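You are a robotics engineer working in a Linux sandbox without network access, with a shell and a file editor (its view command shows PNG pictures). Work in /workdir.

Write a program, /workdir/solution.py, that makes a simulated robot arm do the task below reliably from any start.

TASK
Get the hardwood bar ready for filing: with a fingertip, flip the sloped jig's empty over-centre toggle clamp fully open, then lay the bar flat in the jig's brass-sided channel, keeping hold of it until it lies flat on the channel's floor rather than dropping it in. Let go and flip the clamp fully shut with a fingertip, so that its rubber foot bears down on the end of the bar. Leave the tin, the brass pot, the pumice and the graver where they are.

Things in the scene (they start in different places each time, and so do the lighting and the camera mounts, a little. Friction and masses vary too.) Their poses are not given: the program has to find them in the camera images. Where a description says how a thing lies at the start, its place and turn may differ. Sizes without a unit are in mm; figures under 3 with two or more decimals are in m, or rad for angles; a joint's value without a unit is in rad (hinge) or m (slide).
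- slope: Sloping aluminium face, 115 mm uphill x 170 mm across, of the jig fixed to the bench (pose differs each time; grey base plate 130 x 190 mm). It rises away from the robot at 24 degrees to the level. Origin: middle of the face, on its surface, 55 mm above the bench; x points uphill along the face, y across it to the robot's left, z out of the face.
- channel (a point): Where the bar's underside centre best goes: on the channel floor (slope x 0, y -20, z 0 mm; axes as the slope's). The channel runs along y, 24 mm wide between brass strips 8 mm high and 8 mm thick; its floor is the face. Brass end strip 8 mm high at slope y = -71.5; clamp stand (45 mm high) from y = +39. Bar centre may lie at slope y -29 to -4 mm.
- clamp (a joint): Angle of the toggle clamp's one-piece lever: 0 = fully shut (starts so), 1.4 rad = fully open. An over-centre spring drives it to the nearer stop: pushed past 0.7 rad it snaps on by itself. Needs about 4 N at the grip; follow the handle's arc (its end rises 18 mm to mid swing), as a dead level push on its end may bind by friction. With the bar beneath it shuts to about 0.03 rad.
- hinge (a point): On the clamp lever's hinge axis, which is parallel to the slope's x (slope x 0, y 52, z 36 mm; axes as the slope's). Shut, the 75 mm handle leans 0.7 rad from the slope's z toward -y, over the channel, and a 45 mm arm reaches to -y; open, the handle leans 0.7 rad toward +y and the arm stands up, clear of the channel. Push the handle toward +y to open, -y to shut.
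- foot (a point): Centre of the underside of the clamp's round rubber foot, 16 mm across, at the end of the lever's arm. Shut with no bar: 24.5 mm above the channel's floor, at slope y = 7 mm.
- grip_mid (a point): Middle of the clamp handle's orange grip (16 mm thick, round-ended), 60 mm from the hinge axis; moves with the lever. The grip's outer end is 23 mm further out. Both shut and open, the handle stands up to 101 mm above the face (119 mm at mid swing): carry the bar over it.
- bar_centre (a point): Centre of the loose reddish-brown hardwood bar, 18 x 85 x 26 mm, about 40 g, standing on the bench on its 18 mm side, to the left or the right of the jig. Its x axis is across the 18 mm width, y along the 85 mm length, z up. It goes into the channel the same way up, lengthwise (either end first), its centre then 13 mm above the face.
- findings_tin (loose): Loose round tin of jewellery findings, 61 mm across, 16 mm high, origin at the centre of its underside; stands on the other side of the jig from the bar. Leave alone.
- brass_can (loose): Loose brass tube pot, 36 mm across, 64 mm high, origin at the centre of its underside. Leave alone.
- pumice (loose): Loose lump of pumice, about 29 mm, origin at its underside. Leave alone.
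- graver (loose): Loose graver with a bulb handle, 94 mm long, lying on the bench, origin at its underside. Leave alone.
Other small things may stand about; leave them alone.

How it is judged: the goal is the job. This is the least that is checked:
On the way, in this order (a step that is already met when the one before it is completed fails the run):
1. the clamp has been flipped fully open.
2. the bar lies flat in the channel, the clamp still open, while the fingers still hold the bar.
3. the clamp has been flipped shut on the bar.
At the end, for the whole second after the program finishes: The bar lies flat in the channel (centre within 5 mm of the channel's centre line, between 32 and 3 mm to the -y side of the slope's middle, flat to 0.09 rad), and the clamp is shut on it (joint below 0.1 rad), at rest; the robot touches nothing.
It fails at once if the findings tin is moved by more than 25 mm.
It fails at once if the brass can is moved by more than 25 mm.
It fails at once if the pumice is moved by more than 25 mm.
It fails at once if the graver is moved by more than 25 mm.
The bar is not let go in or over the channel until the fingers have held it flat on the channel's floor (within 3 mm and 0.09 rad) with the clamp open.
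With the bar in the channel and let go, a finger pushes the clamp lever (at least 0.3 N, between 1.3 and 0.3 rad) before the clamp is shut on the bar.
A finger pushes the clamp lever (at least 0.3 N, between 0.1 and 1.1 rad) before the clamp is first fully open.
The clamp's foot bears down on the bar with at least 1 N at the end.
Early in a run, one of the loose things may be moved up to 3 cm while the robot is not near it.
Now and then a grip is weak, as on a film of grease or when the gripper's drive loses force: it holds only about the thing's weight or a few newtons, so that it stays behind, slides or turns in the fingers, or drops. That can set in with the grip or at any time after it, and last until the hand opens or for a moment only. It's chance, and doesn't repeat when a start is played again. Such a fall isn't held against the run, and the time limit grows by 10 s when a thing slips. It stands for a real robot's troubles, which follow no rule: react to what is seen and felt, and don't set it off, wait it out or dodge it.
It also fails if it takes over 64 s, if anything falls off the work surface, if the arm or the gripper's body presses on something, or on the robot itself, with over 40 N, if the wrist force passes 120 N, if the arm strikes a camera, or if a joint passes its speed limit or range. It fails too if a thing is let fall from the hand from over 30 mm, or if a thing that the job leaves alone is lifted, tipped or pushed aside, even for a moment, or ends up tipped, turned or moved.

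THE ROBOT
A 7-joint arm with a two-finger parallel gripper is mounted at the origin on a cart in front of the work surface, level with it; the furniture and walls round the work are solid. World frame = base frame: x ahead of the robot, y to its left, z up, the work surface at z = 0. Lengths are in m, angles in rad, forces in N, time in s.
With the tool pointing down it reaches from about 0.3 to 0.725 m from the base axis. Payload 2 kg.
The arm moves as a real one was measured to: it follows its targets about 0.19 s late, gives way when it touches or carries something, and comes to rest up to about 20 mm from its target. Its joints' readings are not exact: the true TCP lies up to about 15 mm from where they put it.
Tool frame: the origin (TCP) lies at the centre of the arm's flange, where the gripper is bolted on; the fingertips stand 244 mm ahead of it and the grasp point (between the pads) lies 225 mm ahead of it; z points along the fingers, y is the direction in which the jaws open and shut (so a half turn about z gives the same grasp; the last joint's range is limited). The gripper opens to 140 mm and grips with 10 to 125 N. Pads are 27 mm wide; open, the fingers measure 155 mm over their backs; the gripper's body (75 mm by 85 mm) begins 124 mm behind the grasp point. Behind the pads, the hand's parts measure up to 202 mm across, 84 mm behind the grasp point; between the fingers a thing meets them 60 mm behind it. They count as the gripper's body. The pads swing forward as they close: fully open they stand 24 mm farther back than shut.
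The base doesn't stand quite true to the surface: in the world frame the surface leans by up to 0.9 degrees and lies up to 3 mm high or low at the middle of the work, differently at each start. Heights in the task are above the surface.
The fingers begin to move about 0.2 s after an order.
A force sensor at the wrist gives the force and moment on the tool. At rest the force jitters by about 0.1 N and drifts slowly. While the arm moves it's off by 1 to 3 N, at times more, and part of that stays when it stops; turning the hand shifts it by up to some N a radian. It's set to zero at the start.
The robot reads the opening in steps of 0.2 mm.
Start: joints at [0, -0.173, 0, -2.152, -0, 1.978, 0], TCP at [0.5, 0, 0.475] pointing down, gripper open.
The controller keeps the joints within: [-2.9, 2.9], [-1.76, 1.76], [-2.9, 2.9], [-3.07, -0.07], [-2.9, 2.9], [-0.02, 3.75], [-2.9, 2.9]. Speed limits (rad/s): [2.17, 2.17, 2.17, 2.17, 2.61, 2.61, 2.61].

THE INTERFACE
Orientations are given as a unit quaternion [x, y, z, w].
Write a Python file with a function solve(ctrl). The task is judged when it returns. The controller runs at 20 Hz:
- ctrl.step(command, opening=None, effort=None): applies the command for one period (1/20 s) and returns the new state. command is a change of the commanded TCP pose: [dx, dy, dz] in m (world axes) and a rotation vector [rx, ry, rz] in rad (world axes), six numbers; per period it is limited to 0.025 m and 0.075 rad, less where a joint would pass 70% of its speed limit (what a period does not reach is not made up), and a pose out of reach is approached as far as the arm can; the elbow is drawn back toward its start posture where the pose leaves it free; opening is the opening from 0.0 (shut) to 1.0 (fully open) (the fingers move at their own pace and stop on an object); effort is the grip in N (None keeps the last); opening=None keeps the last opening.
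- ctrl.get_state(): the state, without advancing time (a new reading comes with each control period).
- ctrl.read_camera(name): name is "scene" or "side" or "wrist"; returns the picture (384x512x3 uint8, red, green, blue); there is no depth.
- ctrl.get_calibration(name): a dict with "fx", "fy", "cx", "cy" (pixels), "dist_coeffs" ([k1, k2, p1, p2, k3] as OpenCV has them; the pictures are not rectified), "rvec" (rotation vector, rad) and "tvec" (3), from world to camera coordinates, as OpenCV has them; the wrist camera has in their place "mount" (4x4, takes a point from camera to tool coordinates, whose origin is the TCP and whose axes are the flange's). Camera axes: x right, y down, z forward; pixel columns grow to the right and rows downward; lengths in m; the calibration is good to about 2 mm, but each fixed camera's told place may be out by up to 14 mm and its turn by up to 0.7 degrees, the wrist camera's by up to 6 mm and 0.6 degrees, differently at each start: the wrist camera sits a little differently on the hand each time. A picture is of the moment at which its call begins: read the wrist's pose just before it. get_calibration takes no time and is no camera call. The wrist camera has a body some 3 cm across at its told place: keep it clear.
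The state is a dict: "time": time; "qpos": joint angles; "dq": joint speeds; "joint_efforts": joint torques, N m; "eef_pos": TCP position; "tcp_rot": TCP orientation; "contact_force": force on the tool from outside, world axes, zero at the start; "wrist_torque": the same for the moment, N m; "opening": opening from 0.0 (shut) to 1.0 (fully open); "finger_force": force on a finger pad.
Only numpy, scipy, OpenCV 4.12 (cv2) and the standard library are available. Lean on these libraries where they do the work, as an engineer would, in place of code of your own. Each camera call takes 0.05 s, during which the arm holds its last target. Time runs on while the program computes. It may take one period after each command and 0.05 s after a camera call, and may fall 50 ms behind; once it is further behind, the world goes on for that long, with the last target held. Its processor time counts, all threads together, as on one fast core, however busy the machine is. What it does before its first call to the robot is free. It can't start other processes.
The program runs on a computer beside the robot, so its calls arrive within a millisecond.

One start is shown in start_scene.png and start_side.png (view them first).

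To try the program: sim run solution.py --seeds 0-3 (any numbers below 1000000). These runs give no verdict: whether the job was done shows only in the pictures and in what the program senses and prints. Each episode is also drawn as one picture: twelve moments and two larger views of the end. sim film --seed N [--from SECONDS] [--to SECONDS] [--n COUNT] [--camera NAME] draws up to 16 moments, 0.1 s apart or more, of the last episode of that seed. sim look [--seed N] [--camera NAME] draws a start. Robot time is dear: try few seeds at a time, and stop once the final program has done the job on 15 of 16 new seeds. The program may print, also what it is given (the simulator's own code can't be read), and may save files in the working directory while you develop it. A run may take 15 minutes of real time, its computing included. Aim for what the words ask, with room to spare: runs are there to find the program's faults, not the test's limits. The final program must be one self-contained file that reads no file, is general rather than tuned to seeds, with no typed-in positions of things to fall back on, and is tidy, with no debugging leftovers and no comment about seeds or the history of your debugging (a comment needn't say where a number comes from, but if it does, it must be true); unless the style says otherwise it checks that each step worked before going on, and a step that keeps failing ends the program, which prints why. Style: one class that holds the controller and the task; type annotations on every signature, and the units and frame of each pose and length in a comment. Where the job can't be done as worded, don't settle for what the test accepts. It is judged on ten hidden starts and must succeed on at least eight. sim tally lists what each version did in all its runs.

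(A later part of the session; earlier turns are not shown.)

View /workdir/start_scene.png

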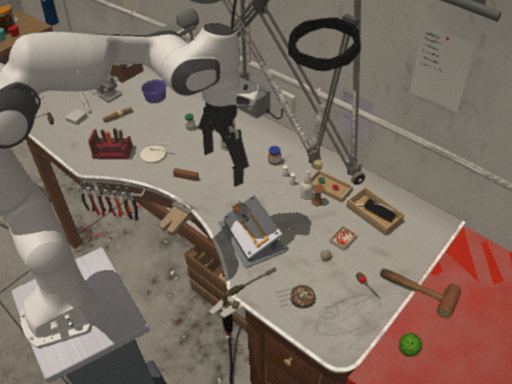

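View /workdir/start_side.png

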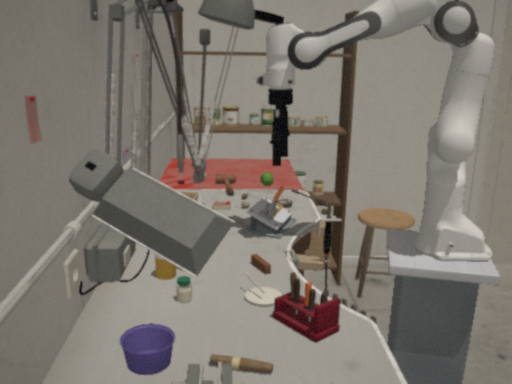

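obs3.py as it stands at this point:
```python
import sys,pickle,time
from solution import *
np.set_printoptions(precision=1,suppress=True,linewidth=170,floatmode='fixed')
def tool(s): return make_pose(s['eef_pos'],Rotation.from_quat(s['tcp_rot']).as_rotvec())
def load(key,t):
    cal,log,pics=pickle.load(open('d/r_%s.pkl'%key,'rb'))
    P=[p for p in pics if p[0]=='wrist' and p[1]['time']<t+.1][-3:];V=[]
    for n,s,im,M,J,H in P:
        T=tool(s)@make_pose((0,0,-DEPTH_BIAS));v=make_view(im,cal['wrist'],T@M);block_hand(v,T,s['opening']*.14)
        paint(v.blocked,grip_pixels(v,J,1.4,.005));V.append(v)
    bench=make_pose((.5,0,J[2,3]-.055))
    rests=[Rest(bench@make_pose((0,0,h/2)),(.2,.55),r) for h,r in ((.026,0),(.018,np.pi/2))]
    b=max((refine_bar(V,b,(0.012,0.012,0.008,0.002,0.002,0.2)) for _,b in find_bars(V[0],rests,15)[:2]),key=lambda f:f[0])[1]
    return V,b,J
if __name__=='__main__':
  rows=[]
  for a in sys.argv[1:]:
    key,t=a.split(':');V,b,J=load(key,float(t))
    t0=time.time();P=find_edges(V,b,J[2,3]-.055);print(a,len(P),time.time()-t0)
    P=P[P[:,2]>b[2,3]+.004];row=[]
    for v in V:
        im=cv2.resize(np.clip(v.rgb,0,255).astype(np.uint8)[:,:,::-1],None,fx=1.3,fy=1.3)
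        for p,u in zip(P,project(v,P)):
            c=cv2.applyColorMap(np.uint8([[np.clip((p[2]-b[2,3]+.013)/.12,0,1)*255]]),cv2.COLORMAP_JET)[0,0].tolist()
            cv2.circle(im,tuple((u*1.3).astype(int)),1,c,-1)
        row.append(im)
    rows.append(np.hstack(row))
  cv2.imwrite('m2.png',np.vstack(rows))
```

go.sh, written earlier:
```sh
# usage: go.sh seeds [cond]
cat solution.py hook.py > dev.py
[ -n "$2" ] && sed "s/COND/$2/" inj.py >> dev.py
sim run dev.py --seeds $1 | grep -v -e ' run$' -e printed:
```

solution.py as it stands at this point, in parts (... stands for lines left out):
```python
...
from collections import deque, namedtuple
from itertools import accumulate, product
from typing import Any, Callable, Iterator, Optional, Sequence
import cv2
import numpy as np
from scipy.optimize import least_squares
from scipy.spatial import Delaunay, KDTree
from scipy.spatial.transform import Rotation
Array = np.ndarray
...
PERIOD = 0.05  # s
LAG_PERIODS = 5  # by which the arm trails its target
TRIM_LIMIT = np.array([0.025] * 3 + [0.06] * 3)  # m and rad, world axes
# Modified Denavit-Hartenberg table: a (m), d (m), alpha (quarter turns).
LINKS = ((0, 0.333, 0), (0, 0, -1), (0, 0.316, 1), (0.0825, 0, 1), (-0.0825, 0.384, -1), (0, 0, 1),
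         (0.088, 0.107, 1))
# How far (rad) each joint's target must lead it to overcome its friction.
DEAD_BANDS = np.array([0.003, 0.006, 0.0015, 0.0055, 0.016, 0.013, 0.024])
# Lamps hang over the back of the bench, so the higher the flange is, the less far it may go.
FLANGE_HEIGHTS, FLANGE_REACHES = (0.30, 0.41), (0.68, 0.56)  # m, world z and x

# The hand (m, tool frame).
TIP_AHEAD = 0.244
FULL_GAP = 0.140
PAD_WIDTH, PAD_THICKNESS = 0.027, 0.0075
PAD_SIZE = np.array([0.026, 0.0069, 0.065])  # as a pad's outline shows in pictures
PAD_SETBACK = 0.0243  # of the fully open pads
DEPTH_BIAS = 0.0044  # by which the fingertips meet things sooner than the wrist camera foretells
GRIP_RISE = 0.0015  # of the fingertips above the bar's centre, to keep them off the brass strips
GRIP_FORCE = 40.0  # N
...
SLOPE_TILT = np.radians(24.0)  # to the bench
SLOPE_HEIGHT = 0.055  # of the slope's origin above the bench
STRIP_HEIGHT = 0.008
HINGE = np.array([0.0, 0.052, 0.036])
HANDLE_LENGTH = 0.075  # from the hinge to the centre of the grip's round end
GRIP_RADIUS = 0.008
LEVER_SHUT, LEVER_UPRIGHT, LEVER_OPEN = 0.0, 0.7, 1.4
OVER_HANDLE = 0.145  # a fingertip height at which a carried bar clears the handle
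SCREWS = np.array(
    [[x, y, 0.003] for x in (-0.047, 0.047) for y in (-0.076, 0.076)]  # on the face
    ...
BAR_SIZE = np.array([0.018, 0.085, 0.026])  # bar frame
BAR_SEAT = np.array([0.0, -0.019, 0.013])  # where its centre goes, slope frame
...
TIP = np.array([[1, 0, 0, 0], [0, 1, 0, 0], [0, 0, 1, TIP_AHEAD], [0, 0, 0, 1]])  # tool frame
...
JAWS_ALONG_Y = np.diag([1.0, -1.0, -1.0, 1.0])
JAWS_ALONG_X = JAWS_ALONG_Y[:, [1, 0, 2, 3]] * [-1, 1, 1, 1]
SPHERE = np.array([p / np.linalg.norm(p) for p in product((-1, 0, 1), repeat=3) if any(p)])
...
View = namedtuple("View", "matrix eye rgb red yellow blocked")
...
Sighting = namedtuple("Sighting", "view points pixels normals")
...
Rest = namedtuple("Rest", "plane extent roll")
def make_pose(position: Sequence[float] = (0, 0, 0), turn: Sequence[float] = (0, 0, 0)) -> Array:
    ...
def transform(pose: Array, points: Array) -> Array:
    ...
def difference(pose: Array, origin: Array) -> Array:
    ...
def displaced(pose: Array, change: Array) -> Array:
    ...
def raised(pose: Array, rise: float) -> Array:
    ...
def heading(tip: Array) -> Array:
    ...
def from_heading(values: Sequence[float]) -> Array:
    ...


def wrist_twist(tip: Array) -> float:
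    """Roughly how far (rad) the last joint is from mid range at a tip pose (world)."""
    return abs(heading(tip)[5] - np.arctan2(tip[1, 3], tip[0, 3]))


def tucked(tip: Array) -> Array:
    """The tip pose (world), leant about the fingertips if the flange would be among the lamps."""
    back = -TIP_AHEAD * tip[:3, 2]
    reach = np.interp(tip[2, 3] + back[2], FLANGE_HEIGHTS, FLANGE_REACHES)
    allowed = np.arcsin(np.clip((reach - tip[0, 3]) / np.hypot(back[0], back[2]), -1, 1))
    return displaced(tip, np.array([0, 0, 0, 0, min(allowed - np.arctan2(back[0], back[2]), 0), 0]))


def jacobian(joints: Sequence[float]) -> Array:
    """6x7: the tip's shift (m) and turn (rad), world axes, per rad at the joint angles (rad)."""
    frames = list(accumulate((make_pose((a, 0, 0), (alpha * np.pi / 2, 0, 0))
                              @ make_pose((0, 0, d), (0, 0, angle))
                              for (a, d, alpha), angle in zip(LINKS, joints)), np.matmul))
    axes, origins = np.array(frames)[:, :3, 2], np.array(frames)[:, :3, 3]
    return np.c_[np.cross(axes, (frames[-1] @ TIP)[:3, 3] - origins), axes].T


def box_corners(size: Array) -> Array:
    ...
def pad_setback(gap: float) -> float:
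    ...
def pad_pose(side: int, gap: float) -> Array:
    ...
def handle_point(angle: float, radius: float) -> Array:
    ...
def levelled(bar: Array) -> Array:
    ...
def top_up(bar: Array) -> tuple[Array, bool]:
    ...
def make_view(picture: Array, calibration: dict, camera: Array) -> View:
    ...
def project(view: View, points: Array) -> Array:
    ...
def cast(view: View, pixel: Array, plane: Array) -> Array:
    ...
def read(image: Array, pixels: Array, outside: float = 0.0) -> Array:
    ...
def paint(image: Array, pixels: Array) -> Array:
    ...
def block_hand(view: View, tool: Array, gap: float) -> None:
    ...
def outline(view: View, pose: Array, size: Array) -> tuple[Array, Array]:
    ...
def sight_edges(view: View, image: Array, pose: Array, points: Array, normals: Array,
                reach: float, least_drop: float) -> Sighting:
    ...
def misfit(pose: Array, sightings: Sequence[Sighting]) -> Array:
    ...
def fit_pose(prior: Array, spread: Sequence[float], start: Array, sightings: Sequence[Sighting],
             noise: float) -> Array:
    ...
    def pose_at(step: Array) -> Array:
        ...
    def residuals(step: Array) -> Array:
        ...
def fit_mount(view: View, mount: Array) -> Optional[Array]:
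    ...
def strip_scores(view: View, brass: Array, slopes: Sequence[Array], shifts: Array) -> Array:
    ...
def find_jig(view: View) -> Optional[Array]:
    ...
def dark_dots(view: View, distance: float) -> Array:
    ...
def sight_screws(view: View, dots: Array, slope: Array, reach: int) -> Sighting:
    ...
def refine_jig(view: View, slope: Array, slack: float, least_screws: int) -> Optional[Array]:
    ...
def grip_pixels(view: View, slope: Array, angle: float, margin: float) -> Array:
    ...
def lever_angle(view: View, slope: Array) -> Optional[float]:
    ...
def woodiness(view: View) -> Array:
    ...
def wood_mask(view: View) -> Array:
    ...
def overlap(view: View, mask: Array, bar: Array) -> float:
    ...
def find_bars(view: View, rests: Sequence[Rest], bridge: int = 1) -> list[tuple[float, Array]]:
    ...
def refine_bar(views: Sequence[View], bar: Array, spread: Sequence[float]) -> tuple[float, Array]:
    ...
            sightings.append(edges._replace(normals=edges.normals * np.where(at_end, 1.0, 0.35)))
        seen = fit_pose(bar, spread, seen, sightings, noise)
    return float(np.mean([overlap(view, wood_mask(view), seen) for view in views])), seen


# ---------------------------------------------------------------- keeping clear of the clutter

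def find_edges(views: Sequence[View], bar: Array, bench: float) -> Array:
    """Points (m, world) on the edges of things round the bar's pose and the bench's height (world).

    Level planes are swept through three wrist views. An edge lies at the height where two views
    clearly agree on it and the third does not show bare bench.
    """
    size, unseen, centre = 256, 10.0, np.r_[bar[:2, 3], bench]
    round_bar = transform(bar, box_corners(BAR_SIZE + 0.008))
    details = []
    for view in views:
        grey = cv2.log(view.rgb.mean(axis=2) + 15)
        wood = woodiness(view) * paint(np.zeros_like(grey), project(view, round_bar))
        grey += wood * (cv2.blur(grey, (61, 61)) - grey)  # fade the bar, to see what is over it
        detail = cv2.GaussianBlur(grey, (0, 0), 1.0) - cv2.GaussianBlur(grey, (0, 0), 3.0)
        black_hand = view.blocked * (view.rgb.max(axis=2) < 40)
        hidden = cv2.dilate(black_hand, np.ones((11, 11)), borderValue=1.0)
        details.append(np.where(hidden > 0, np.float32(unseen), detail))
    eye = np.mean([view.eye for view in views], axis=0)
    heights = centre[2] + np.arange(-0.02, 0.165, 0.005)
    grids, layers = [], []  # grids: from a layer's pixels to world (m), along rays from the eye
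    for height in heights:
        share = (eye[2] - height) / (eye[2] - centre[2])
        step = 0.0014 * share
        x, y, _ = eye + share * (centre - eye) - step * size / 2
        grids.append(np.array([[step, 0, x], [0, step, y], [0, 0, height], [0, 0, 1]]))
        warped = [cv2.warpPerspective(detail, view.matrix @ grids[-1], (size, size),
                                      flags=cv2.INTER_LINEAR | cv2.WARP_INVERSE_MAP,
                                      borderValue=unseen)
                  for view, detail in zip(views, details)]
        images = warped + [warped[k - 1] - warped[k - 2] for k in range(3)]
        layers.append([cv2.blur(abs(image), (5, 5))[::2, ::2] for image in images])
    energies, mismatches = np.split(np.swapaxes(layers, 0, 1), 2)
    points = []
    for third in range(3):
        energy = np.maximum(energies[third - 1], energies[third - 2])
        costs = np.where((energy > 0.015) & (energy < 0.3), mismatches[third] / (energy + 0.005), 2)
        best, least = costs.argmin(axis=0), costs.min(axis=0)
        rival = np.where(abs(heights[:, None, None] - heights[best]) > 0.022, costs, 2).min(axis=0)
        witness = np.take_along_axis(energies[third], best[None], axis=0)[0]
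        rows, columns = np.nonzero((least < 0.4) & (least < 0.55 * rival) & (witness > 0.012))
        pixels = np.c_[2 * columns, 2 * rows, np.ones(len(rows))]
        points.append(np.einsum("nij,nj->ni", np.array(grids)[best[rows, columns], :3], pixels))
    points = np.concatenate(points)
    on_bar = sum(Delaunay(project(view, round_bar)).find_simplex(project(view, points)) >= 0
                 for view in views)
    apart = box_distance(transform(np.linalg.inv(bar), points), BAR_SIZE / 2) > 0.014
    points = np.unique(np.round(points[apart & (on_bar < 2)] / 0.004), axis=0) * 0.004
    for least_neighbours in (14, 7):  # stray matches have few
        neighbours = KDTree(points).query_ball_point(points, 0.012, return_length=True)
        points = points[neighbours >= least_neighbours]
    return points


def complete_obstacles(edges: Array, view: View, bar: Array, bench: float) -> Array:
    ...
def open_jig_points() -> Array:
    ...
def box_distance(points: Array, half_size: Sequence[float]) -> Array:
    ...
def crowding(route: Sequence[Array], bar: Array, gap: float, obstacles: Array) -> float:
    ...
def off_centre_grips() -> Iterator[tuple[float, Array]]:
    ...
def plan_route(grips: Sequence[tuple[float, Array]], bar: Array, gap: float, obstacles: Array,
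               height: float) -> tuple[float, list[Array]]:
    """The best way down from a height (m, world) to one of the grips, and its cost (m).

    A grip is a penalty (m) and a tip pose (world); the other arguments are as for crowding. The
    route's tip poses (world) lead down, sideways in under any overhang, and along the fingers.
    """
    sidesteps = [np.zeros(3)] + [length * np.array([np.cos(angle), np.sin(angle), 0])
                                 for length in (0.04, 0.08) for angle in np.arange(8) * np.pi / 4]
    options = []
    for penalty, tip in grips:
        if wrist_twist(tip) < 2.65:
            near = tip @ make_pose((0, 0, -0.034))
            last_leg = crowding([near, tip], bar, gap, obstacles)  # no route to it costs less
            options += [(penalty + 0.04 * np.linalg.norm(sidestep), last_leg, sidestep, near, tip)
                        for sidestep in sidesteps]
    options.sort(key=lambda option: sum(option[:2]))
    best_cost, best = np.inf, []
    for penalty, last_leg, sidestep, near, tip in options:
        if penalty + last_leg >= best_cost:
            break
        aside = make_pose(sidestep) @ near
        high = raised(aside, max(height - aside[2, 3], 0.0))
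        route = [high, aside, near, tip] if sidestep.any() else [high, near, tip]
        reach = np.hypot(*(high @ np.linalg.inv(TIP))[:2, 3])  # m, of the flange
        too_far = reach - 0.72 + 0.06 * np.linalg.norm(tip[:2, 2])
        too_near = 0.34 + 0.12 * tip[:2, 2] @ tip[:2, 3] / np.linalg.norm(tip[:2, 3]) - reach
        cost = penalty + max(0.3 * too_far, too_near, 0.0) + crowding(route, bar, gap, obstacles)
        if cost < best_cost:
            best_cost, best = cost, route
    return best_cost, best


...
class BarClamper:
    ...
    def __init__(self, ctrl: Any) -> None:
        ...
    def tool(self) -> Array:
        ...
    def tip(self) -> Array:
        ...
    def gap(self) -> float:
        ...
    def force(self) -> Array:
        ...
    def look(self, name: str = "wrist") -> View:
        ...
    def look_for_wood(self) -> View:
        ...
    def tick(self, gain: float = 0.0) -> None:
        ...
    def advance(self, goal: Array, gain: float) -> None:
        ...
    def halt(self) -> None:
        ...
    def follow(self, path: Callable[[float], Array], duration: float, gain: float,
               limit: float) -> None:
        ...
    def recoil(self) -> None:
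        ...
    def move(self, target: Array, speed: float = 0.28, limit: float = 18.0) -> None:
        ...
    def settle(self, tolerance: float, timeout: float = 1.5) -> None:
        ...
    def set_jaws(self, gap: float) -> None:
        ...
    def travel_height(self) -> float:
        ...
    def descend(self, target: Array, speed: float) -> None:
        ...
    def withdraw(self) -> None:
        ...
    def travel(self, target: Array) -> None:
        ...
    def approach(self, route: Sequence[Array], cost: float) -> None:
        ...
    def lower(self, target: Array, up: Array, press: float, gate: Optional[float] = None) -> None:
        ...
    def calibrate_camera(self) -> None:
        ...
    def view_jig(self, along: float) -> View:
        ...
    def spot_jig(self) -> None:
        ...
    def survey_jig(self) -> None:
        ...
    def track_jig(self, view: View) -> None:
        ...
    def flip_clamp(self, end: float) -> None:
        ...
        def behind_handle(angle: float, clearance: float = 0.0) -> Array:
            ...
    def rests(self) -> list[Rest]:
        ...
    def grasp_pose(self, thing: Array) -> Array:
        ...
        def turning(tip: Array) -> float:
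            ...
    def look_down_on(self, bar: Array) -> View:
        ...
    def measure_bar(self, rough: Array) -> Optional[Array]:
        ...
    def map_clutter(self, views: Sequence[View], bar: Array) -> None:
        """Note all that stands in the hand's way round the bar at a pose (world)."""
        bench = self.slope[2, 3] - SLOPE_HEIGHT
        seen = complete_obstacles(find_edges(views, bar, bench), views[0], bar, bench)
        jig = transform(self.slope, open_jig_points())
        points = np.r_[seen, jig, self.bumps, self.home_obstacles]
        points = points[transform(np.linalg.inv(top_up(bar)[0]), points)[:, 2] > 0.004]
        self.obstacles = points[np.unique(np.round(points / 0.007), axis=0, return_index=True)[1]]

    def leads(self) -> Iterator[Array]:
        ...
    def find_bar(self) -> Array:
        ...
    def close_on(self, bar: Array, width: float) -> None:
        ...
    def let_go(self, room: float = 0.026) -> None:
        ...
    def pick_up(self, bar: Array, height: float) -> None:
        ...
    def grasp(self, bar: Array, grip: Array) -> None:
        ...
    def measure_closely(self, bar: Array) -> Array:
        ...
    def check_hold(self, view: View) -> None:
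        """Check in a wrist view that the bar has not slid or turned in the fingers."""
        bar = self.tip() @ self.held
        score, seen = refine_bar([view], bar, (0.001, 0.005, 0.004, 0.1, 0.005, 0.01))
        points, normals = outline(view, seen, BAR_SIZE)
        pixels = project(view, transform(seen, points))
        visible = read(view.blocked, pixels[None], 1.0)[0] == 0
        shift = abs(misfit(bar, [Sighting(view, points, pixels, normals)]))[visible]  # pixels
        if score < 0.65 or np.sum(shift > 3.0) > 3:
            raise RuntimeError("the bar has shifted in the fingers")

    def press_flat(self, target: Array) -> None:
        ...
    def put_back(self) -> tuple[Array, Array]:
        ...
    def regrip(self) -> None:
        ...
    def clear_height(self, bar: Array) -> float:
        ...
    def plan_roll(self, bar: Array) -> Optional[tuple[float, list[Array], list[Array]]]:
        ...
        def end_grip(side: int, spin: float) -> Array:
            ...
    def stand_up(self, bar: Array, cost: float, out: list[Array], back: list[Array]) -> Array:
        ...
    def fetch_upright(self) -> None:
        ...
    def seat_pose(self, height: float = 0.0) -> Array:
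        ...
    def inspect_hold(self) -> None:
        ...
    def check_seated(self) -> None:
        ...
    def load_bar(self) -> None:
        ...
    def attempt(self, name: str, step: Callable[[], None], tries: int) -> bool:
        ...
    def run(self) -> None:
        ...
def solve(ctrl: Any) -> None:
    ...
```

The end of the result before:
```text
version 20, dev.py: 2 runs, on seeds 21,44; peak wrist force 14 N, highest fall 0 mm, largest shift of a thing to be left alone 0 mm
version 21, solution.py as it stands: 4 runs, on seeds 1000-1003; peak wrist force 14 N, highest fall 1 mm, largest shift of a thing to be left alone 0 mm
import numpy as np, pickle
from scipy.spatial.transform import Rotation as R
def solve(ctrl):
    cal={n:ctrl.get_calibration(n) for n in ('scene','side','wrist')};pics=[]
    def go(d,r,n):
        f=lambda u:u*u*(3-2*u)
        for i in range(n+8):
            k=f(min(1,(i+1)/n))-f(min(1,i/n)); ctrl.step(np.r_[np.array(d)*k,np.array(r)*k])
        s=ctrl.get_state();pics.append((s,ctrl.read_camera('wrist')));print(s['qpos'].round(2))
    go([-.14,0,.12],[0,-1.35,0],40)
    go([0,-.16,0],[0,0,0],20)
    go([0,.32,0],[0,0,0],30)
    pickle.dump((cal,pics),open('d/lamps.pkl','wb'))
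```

```bash
cd /workdir && cat > p.py <<'EOF'
s=open('solution.py').read()
def rep(a,b,n=1):
    global s
    assert s.count(a)==n,(a,s.count(a)); s=s.replace(a,b)
def between(a,b,new):
    global s
    i=s.index(a); j=s.index(b,i); s=s[:i]+new+s[j:]
between("# Lamps hang","\n# The hand",'''WRIST_BEHIND = 0.18  # m: from the flange back to the top of the wrist
# Lamps hang over the back of the bench, so the higher the wrist is, the less far it may go.
FLANGE_HEIGHTS, FLANGE_REACHES = (0.30, 0.41), (0.66, 0.56)  # m, world z and x, hand upright
''')
between("def tucked(","def jacobian(",'''def lamp_excess(tip: Array) -> float:
    """By how much (rad) the hand at a tip pose (world) leans too far toward the lamps."""
    excess = 0.0
    for behind in (0.0, WRIST_BEHIND):
        back = -(TIP_AHEAD + behind) * tip[:3, 2]
        reach = np.interp(tip[2, 3] + back[2] - behind, FLANGE_HEIGHTS, FLANGE_REACHES)
        allowed = np.arcsin(np.clip((reach - tip[0, 3]) / np.hypot(back[0], back[2]), -1, 1))
        excess = max(excess, np.arctan2(back[0], back[2]) - allowed)
    return excess


def tucked(tip: Array) -> Array:
    """The tip pose (world), leant about the fingertips as far as needed to clear the lamps."""
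    return displaced(tip, np.array([0, 0, 0, 0, -lamp_excess(tip), 0]))


''')
rep('''        cost = penalty + max(0.3 * too_far, too_near, 0.0) + crowding(route, bar, gap, obstacles)
''','''        cost = (penalty + max(0.3 * too_far, too_near, 0.0) + crowding(route, bar, gap, obstacles)
                + 0.3 * max(lamp_excess(aside), lamp_excess(near)))
''')
open('solution.py','w').write(s)
EOF
python3 p.py; python3 off3.py 2443:10.7 9950:9.9 7450:10.6 6471:9.9 9259:11 0826:11.2 1574:10.8;  sh go.sh 1000; sim film --seed 1001 --from 15.5 --to 22 --n 12 --camera wrist
```

```text
2443:10.7
   cost 98.5 crowd 96.9 n=1168 side [28.3 28.3] tip [ 0.0 -0.0  1.5] tilt 0 twist 1.9 t=0.05
   cost 39.0 crowd 29.2 n=1168 side [-28.3  28.3] tip [  0.0 -12.0   1.9] tilt 11 twist 1.9 t=0.17
9950:9.9
   cost 184.8 crowd 184.8 n=925 side [0.0 0.0] tip [-0.0  0.0  1.5] tilt 0 twist 0.4 t=0.02
   cost 63.7 crowd 46.1 n=925 side [0.0 0.0] tip [-0.0 24.0  1.9] tilt 11 twist 0.4 t=0.25
7450:10.6
   cost 729.0 crowd 727.4 n=898 side [ 0.0 40.0] tip [0.0 0.0 1.5] tilt 0 twist 0.9 t=0.07
   cost 64.0 crowd 50.8 n=898 side [-40.0   0.0] tip [  0.0 -24.0   1.9] tilt 11 twist 0.9 t=0.15
6471:9.9
   cost 154.6 crowd 153.0 n=1107 side [40.0  0.0] tip [-0.0  0.0  1.5] tilt 0 twist 0.0 t=0.04
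   cost 13.2 crowd 0.0 n=1107 side [40.0  0.0] tip [ -0.0 -24.0   1.9] tilt 11 twist 0.0 t=0.16
9259:11
   cost 368.3 crowd 366.7 n=946 side [40.0  0.0] tip [-0.0 -0.0  1.5] tilt 0 twist 0.5 t=0.04
   cost 23.1 crowd 6.9 n=946 side [28.3 28.3] tip [ -0.0 -24.0   3.7] tilt 23 twist 0.5 t=0.10
0826:11.2
   cost 0.0 crowd 0.0 n=833 side [0.0 0.0] tip [0.0 0.0 1.5] tilt 0 twist 2.3 t=0.01
1574:10.8
   cost 0.0 crowd 0.0 n=727 side [0.0 0.0] tip [0.0 0.0 1.5] tilt 0 twist 1.8 t=0.02
seed 1000: ran (37.18 s, 0.23 s of it while the program computed)
  peaks (forces smoothed over 0.04 s; joint_speed as a share of its limit): {'wrist_N': 17.31, 'joint_speed': 0.63}
    The bar is clamped in the channel.
    saved 8761 ['6.9 lever 1.45', '10.7 plan cost 2.6 crowd 2.6 n=781 legs 3 tip in bar [-0.0  0.0  1.5] tilt 0 twist 1.2', '25.1 lowered [ 0.9  1.8  1.1 -5.2 -0.5 -1.1]', '26.0 lowered [ 1.0  1.8  1.2 -6.8 -4.3  0.0]', '35.8 lever 0.025']
seed 1000 drawn, picture: /workdir/pics/film_49_1000.png
picture: /workdir/pics/part_7_1001.png
```

```bash
cd /workdir && python3 obs3.py 8761:10.7; cp m2.png m6.png; python3 off3.py 8761:10.7 9950:9.9; cat d/l_8761.txt | sed -n 5,14p
```

View /workdir/m6.png

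View /workdir/m2.png

View /workdir/pics/part_7_1001.png

```text
8761:10.7 3271 0.6693601608276367
8761:10.7
   cost 2.6 crowd 2.6 n=781 side [0.0 0.0] tip [-0.0  0.0  1.5] tilt 0 twist 1.2 t=0.01
9950:9.9
   cost 184.8 crowd 184.8 n=925 side [0.0 0.0] tip [-0.0  0.0  1.5] tilt 0 twist 0.4 t=0.02
   cost 63.7 crowd 46.1 n=925 side [0.0 0.0] tip [-0.0 24.0  1.9] tilt 11 twist 0.4 t=0.25
6.9 > find_bar
10.7 bar 0.89 [ 551.0 -355.5   21.3] [-0.6  0.9  1.7 -0.0  0.5 66.9]
10.7 bar 0.89 [ 551.0 -355.5   21.4] [ -0.4   1.0   1.7  -0.0   0.5 -63.7]
10.7 > pick_up
10.7 plan cost 2.6 crowd 2.6 n=781 legs 3 tip in bar [-0.0  0.0  1.5] tilt 0 twist 1.2
14.6 bar 0.92 [ 551.7 -351.2   23.7] [ 3.3 -3.0  2.3  0.0  0.5 -0.9]
16.9 > close_on
17.3 gap 15.5 42
17.3 bar 0.94 [ 554.8 -353.0   24.0] [-0.1 -1.6  0.3  0.1  0.1 -0.2]
19.0 bar 0.91 [ 555.1 -360.9  185.4] [0.3 0.4 3.4 7.2 0.4 0.8]
```

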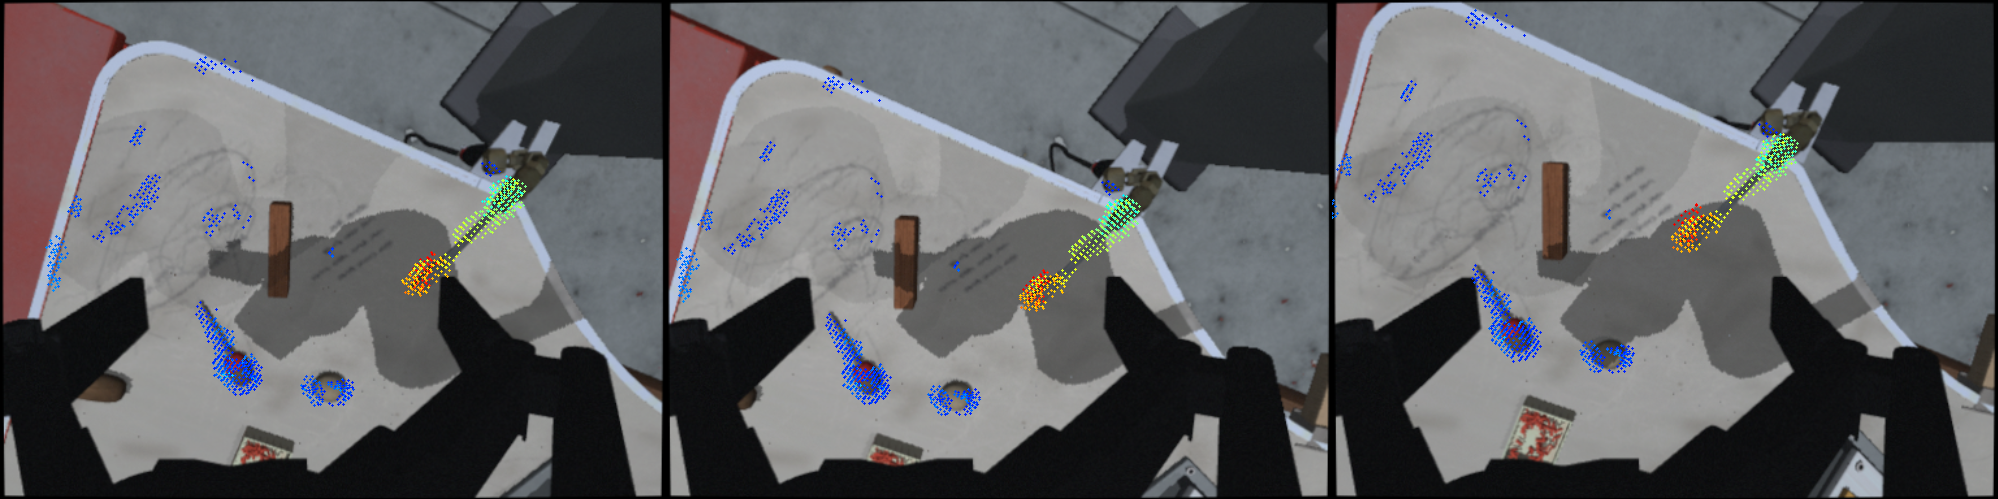

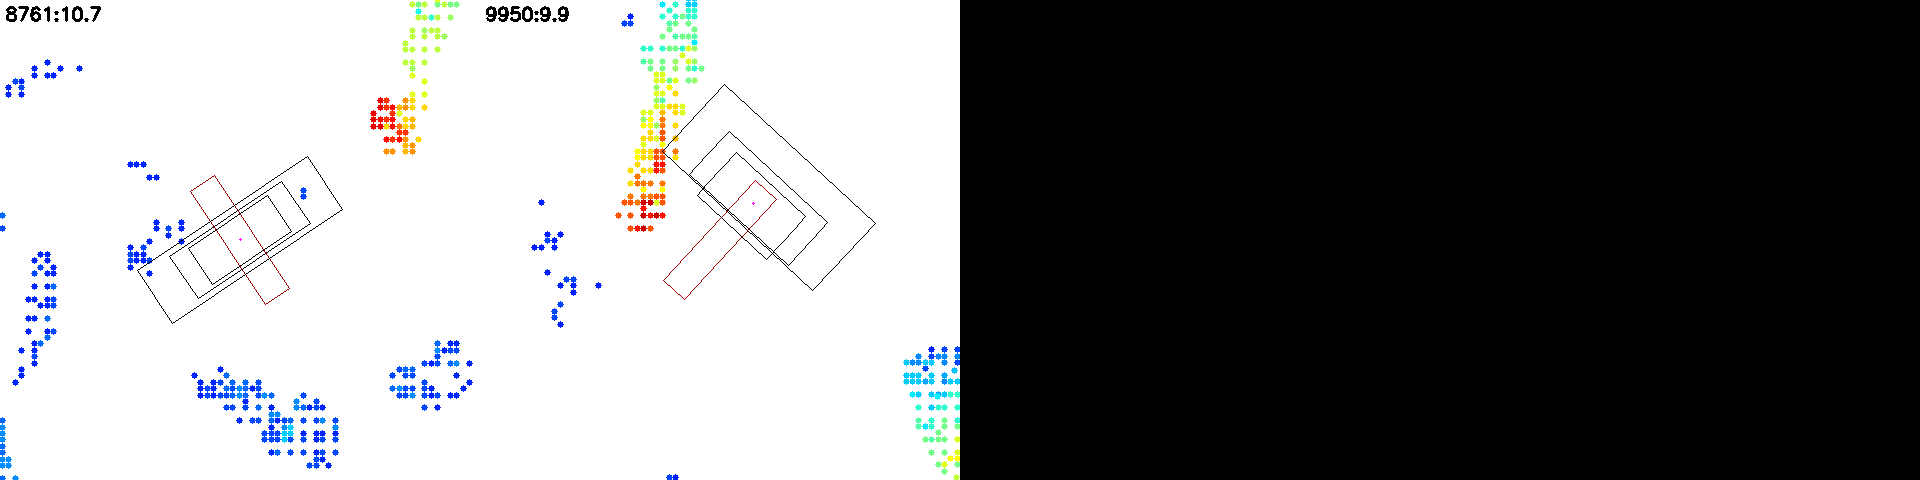

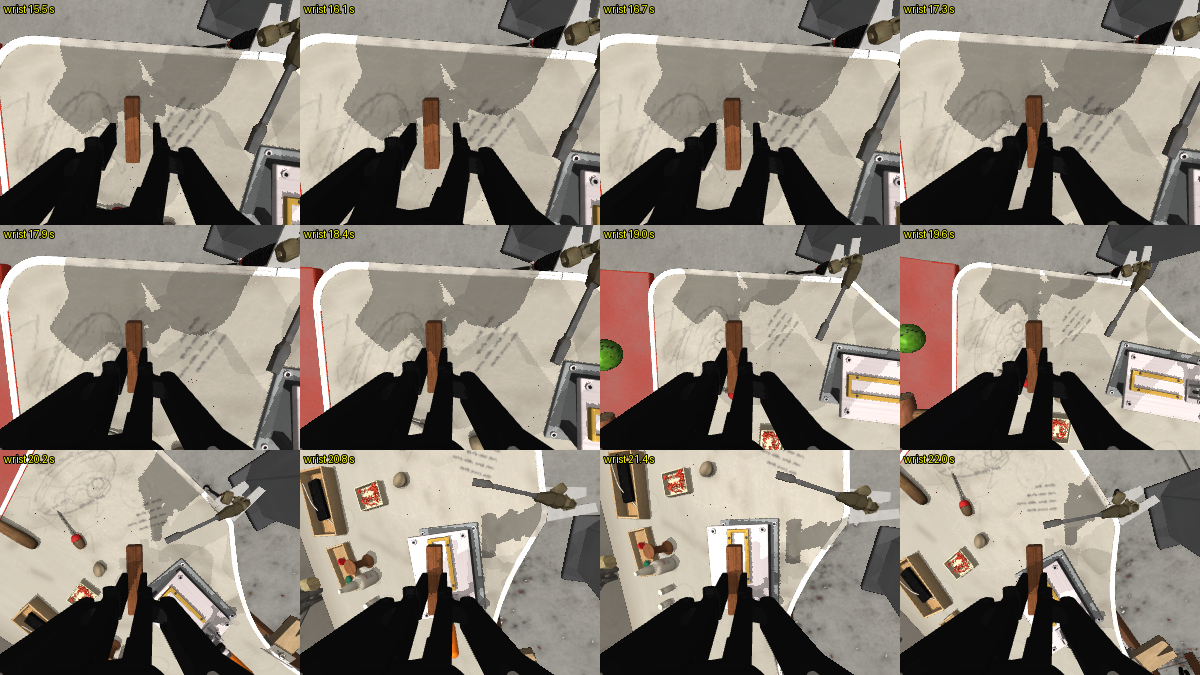

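```bash
cd /workdir && cat > p.py <<'EOF'
s=open('solution.py').read()
def rep(a,b,n=1):
    global s
    assert s.count(a)==n,(a,s.count(a)); s=s.replace(a,b)
rep("(0.66, 0.56)","(0.68, 0.56)")
rep('''def find_edges(''','''def registered(view: View, bar: Array) -> View:
    """The view moved sideways until it shows the bar just at its pose (world)."""
    _, seen = refine_bar([view], bar, (0.003, 0.003, 1e-4, 1e-4, 1e-4, 1e-4))
    shift = seen[:3, 3] - bar[:3, 3]  # m, world axes
    return view._replace(matrix=view.matrix @ make_pose(shift), eye=view.eye - shift)


def find_edges(''')
rep('''        seen = complete_obstacles(''','''        views = [registered(view, bar) for view in views]
        seen = complete_obstacles(''')
open('solution.py','w').write(s)
EOF
python3 p.py; cat > off4.py <<'EOF'
from obs3 import *
for a in sys.argv[1:]:
    key,t=a.split(':');V,b,J=load(key,float(t));bench=b[2,3]-.013
    W=[registered(v,b) for v in V];r=[]
    for X in (V,W):
        P=find_edges(X,b,J[2,3]-.055);P=P[np.linalg.norm(P[:,:2]-b[:2,3],axis=1)<.09];h=(P[:,2]-bench)*1e3
        r.append(np.histogram(h,[-40,-8,0,8,17,25,35,200])[0])
    print(a,[(v.eye-w.eye)[:2]*1e3 for v,w in zip(V,W)],*r)
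EOF
python3 off4.py 8761:10.7 2443:10.7 9950:9.9 7450:10.6 6471:9.9 0826:11.2 1574:10.8 1424:10.6 9636:10.2;python3 off3.py 8761:10.7 2443:10.7 9950:9.9 7450:10.6 6471:9.9 9259:11;  sh go.sh 1001
```

```text
8761:10.7 [array([-0.5,  1.0]), array([-0.1, -0.1]), array([-0.0, -0.3])] [  0 110 353 133  43   6   0] [ 46 245 270   8   0   0  15]
2443:10.7 [array([-0.1,  0.7]), array([ 0.1, -0.4]), array([ 0.1, -0.1])] [  9  99 148  36  24  10 296] [ 44 121 139  21  17  13 234]
9950:9.9 [array([-0.0,  0.3]), array([ 0.5, -0.6]), array([ 0.7, -0.9])] [  3  47  36  34   1   0 425] [ 51  61   6   0   0   0 278]
7450:10.6 [array([-0.4, -0.5]), array([0.5, 0.2]), array([-0.0,  0.2])] [  0   2  97 182  69  31 404] [  6  37 188 105  32  39 340]
6471:9.9 [array([0.0, 0.6]), array([-0.0, -0.5]), array([ 0.0, -0.4])] [  0   0 151 146   3   3 210] [  0   0 199  39   0   0 194]
0826:11.2 [array([0.0, 0.4]), array([ 0.1, -0.3]), array([-0.3, -0.2])] [  0   6 100 103  43  67   0] [ 2 18 92 72 28 10  0]
1574:10.8 [array([0.0, 0.5]), array([ 0.1, -0.3]), array([-0.1, -0.1])] [  7  47 294 143  32  29   0] [  6  53 263  79  18   9   0]
1424:10.6 [array([0.1, 1.0]), array([-0.3, -0.0]), array([-0.2, -0.5])] [ 0  4 85 82  6  0  0] [  0  13 202  41   0   0   0]
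9636:10.2 [array([-0.6, -0.1]), array([ 0.6, -0.1]), array([0.1, 0.4])] [ 16 133  85 140  65   0   0] [ 32 278 104  15   0   0   0]
8761:10.7
   cost 61.9 crowd 61.9 n=535 side [0.0 0.0] tip [-0.0  0.0  1.5] tilt 0 twist 1.2 t=0.01
   cost 8.2 crowd 0.0 n=535 side [0.0 0.0] tip [ 0.0 12.0  1.9] tilt 11 twist 2.0 t=0.07
2443:10.7
   cost 98.5 crowd 96.9 n=1063 side [28.3 28.3] tip [ 0.0 -0.0  1.5] tilt 0 twist 1.9 t=0.05
   cost 34.3 crowd 18.6 n=1063 side [-28.3  28.3] tip [ -0.0 -12.0   5.3] tilt 34 twist 1.9 t=0.16
9950:9.9
   cost 125.8 crowd 125.8 n=824 side [0.0 0.0] tip [-0.0  0.0  1.5] tilt 0 twist 0.4 t=0.01
   cost 37.8 crowd 20.2 n=824 side [0.0 0.0] tip [-0.0 24.0  1.9] tilt 11 twist 0.4 t=0.09
7450:10.6
   cost 395.4 crowd 395.4 n=815 side [0.0 0.0] tip [0.0 0.0 1.5] tilt 0 twist 0.9 t=0.01
   cost 50.7 crowd 37.5 n=815 side [-40.0   0.0] tip [  0.0 -24.0   1.9] tilt 11 twist 0.9 t=0.21
6471:9.9
   cost 131.1 crowd 129.5 n=918 side [40.0  0.0] tip [-0.0  0.0  1.5] tilt 0 twist 0.0 t=0.03
   cost 22.3 crowd 9.1 n=918 side [40.0  0.0] tip [ -0.0 -24.0   1.9] tilt 11 twist 0.0 t=0.66
9259:11
   cost 485.7 crowd 484.1 n=810 side [40.0  0.0] tip [-0.0 -0.0  1.5] tilt 0 twist 0.5 t=0.02
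   cost 22.9 crowd 6.7 n=810 side [28.3 28.3] tip [ -0.0 -24.0   3.7] tilt 23 twist 0.5 t=0.21
seed 1001: ran (36.67 s, 0.62 s of it while the program computed)
  peaks (forces smoothed over 0.04 s; joint_speed as a share of its limit): {'wrist_N': 14.66, 'joint_speed': 0.57}
    The bar is clamped in the channel.
    saved 6566 ['6.9 lever 1.45', '10.4 plan cost 0.0 crowd 0.0 n=617 legs 3 tip in bar [-0.0 -0.0  1.5] tilt 0 twist 0.9', '24.6 lowered [-1.2  1.2  0.8 -3.0  0.7 -0.4]', '25.4 lowered [ -1.3   2.7   1.0 -11.3   0.4   0.1]', '35.3 lever 0.025']
seed 1001 drawn, picture: /workdir/pics/film_50_1001.png
```

```bash
cd /workdir && cat > off5.py <<'EOF'
from obs3 import *
for key in '6566 8761 9950 7450 2443 4784 5214 1424 6471 1793 9636 7459'.split():
    cal,log,pics=pickle.load(open('d/r_%s.pkl'%key,'rb'));r=[];last=None
    for n,s,im,M,J,H in pics:
        if n!='wrist' or H is None or s['opening']*140>19: last=None;continue
        if last is None: last=1;continue
        T=tool(s)@make_pose((0,0,-DEPTH_BIAS));v=make_view(im,cal['wrist'],T@M);block_hand(v,T,s['opening']*.14);paint(v.blocked,grip_pixels(v,J,1.4,.005))
        bar=tool(s)@TIP@H
        score,seen=refine_bar([v],bar,(0.001,0.005,0.004,0.1,0.005,0.01))
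        p,nn=outline(v,seen,BAR_SIZE);px=project(v,transform(seen,p));vis=read(v.blocked,px[None],1.)[0]==0
        sh=np.sort(abs(misfit(bar,[Sighting(v,p,px,nn)]))[vis])
        r.append('%.1f:%.2f/%.1f'%(s['time'],score,sh[-4]))
    print(key,*r)
EOF
python3 off5.py; sim film --seed 1001 --from 20 --to 22 --n 4 --camera wrist >/dev/null
```

```text
6566 18.8:0.94/1.9 20.6:0.93/0.8 22.2:0.94/1.1 25.4:0.94/1.1
8761 19.0:0.91/0.4 20.9:0.92/0.7 22.6:0.92/0.5 26.0:0.93/0.3
9950 25.7:0.95/0.3 26.7:0.91/0.1 28.5:0.95/0.2 32.1:0.97/1.4
7450 24.1:0.95/0.4 27.8:0.94/0.4 29.4:0.94/0.6 32.4:0.95/0.4
2443 23.9:0.94/0.6 28.0:0.94/0.3 29.8:0.94/0.4 32.7:0.97/0.3
4784 21.7:0.92/0.2 23.0:0.94/2.9 24.8:0.93/3.1 39.2:0.94/0.3 40.5:0.96/0.6 42.3:0.92/0.2 45.7:0.94/6.4
5214 19.0:0.96/0.2 20.6:0.93/0.2 22.4:0.93/0.2 25.3:0.93/0.6
1424 19.1:0.84/0.5 22.3:0.93/0.3 24.0:0.94/0.4 27.1:0.93/0.3
6471 21.0:0.94/0.4 22.8:0.93/0.2 24.6:0.94/0.7 27.6:0.95/0.3
1793 18.4:0.95/0.3 31.6:0.94/0.4 33.1:0.94/0.4 34.8:0.93/0.8 37.9:0.94/0.6
9636 18.6:0.95/0.2 51.2:0.94/0.2 53.7:0.93/0.4 55.4:0.94/0.3 58.3:0.93/0.2
7459 31.6:0.96/0.3
```

```bash
cd /workdir && sed -i 's/np.sum(shift > 3.0) > 3/np.sum(shift > 2.5) > 3/' solution.py && awk 'length>100{print FNR": "$0}' solution.py; sim run solution.py --seeds 2000-2003; sim tally | tail -1
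```

```text
seed 2000: stopped at 64.00 s: out of time (64.0 s, 1.26 s of it while the program computed)
  peaks (forces smoothed over 0.04 s; joint_speed as a share of its limit): {'wrist_N': 10.48, 'joint_speed': 0.7}
  printed:
    18.8 s, lay the bar in the channel: the bar has shifted in the fingers
    32.8 s, lay the bar in the channel: the bar has shifted in the fingers
    46.6 s, lay the bar in the channel: the bar has shifted in the fingers
    60.5 s, lay the bar in the channel: the bar has shifted in the fingers
seed 2001: ran (34.65 s, 0.9 s of it while the program computed)
  peaks (forces smoothed over 0.04 s; joint_speed as a share of its limit): {'wrist_N': 13.98, 'joint_speed': 0.59}
  printed:
    The bar is clamped in the channel.
seed 2002: ran (36.13 s, 1.23 s of it while the program computed)
  peaks (forces smoothed over 0.04 s; joint_speed as a share of its limit): {'wrist_N': 15.47, 'joint_speed': 0.71}
  printed:
    The bar is clamped in the channel.
seed 2003: ran (38.55 s, 1.35 s of it while the program computed)
  peaks (forces smoothed over 0.04 s; joint_speed as a share of its limit): {'wrist_N': 12.06, 'joint_speed': 0.4}
  printed:
    The bar is clamped in the channel.
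seed 2000 drawn, picture: /workdir/pics/film_54_2000.png
seed 2001 drawn, picture: /workdir/pics/film_54_2001.png
seed 2002 drawn, picture: /workdir/pics/film_54_2002.png
seed 2003 drawn, picture: /workdir/pics/film_54_2003.png
4 run
version 24, solution.py as it stands: 4 runs, on seeds 2000-2003; peak wrist force 16 N, highest fall 0 mm, largest shift of a thing to be left alone 0 mm
```

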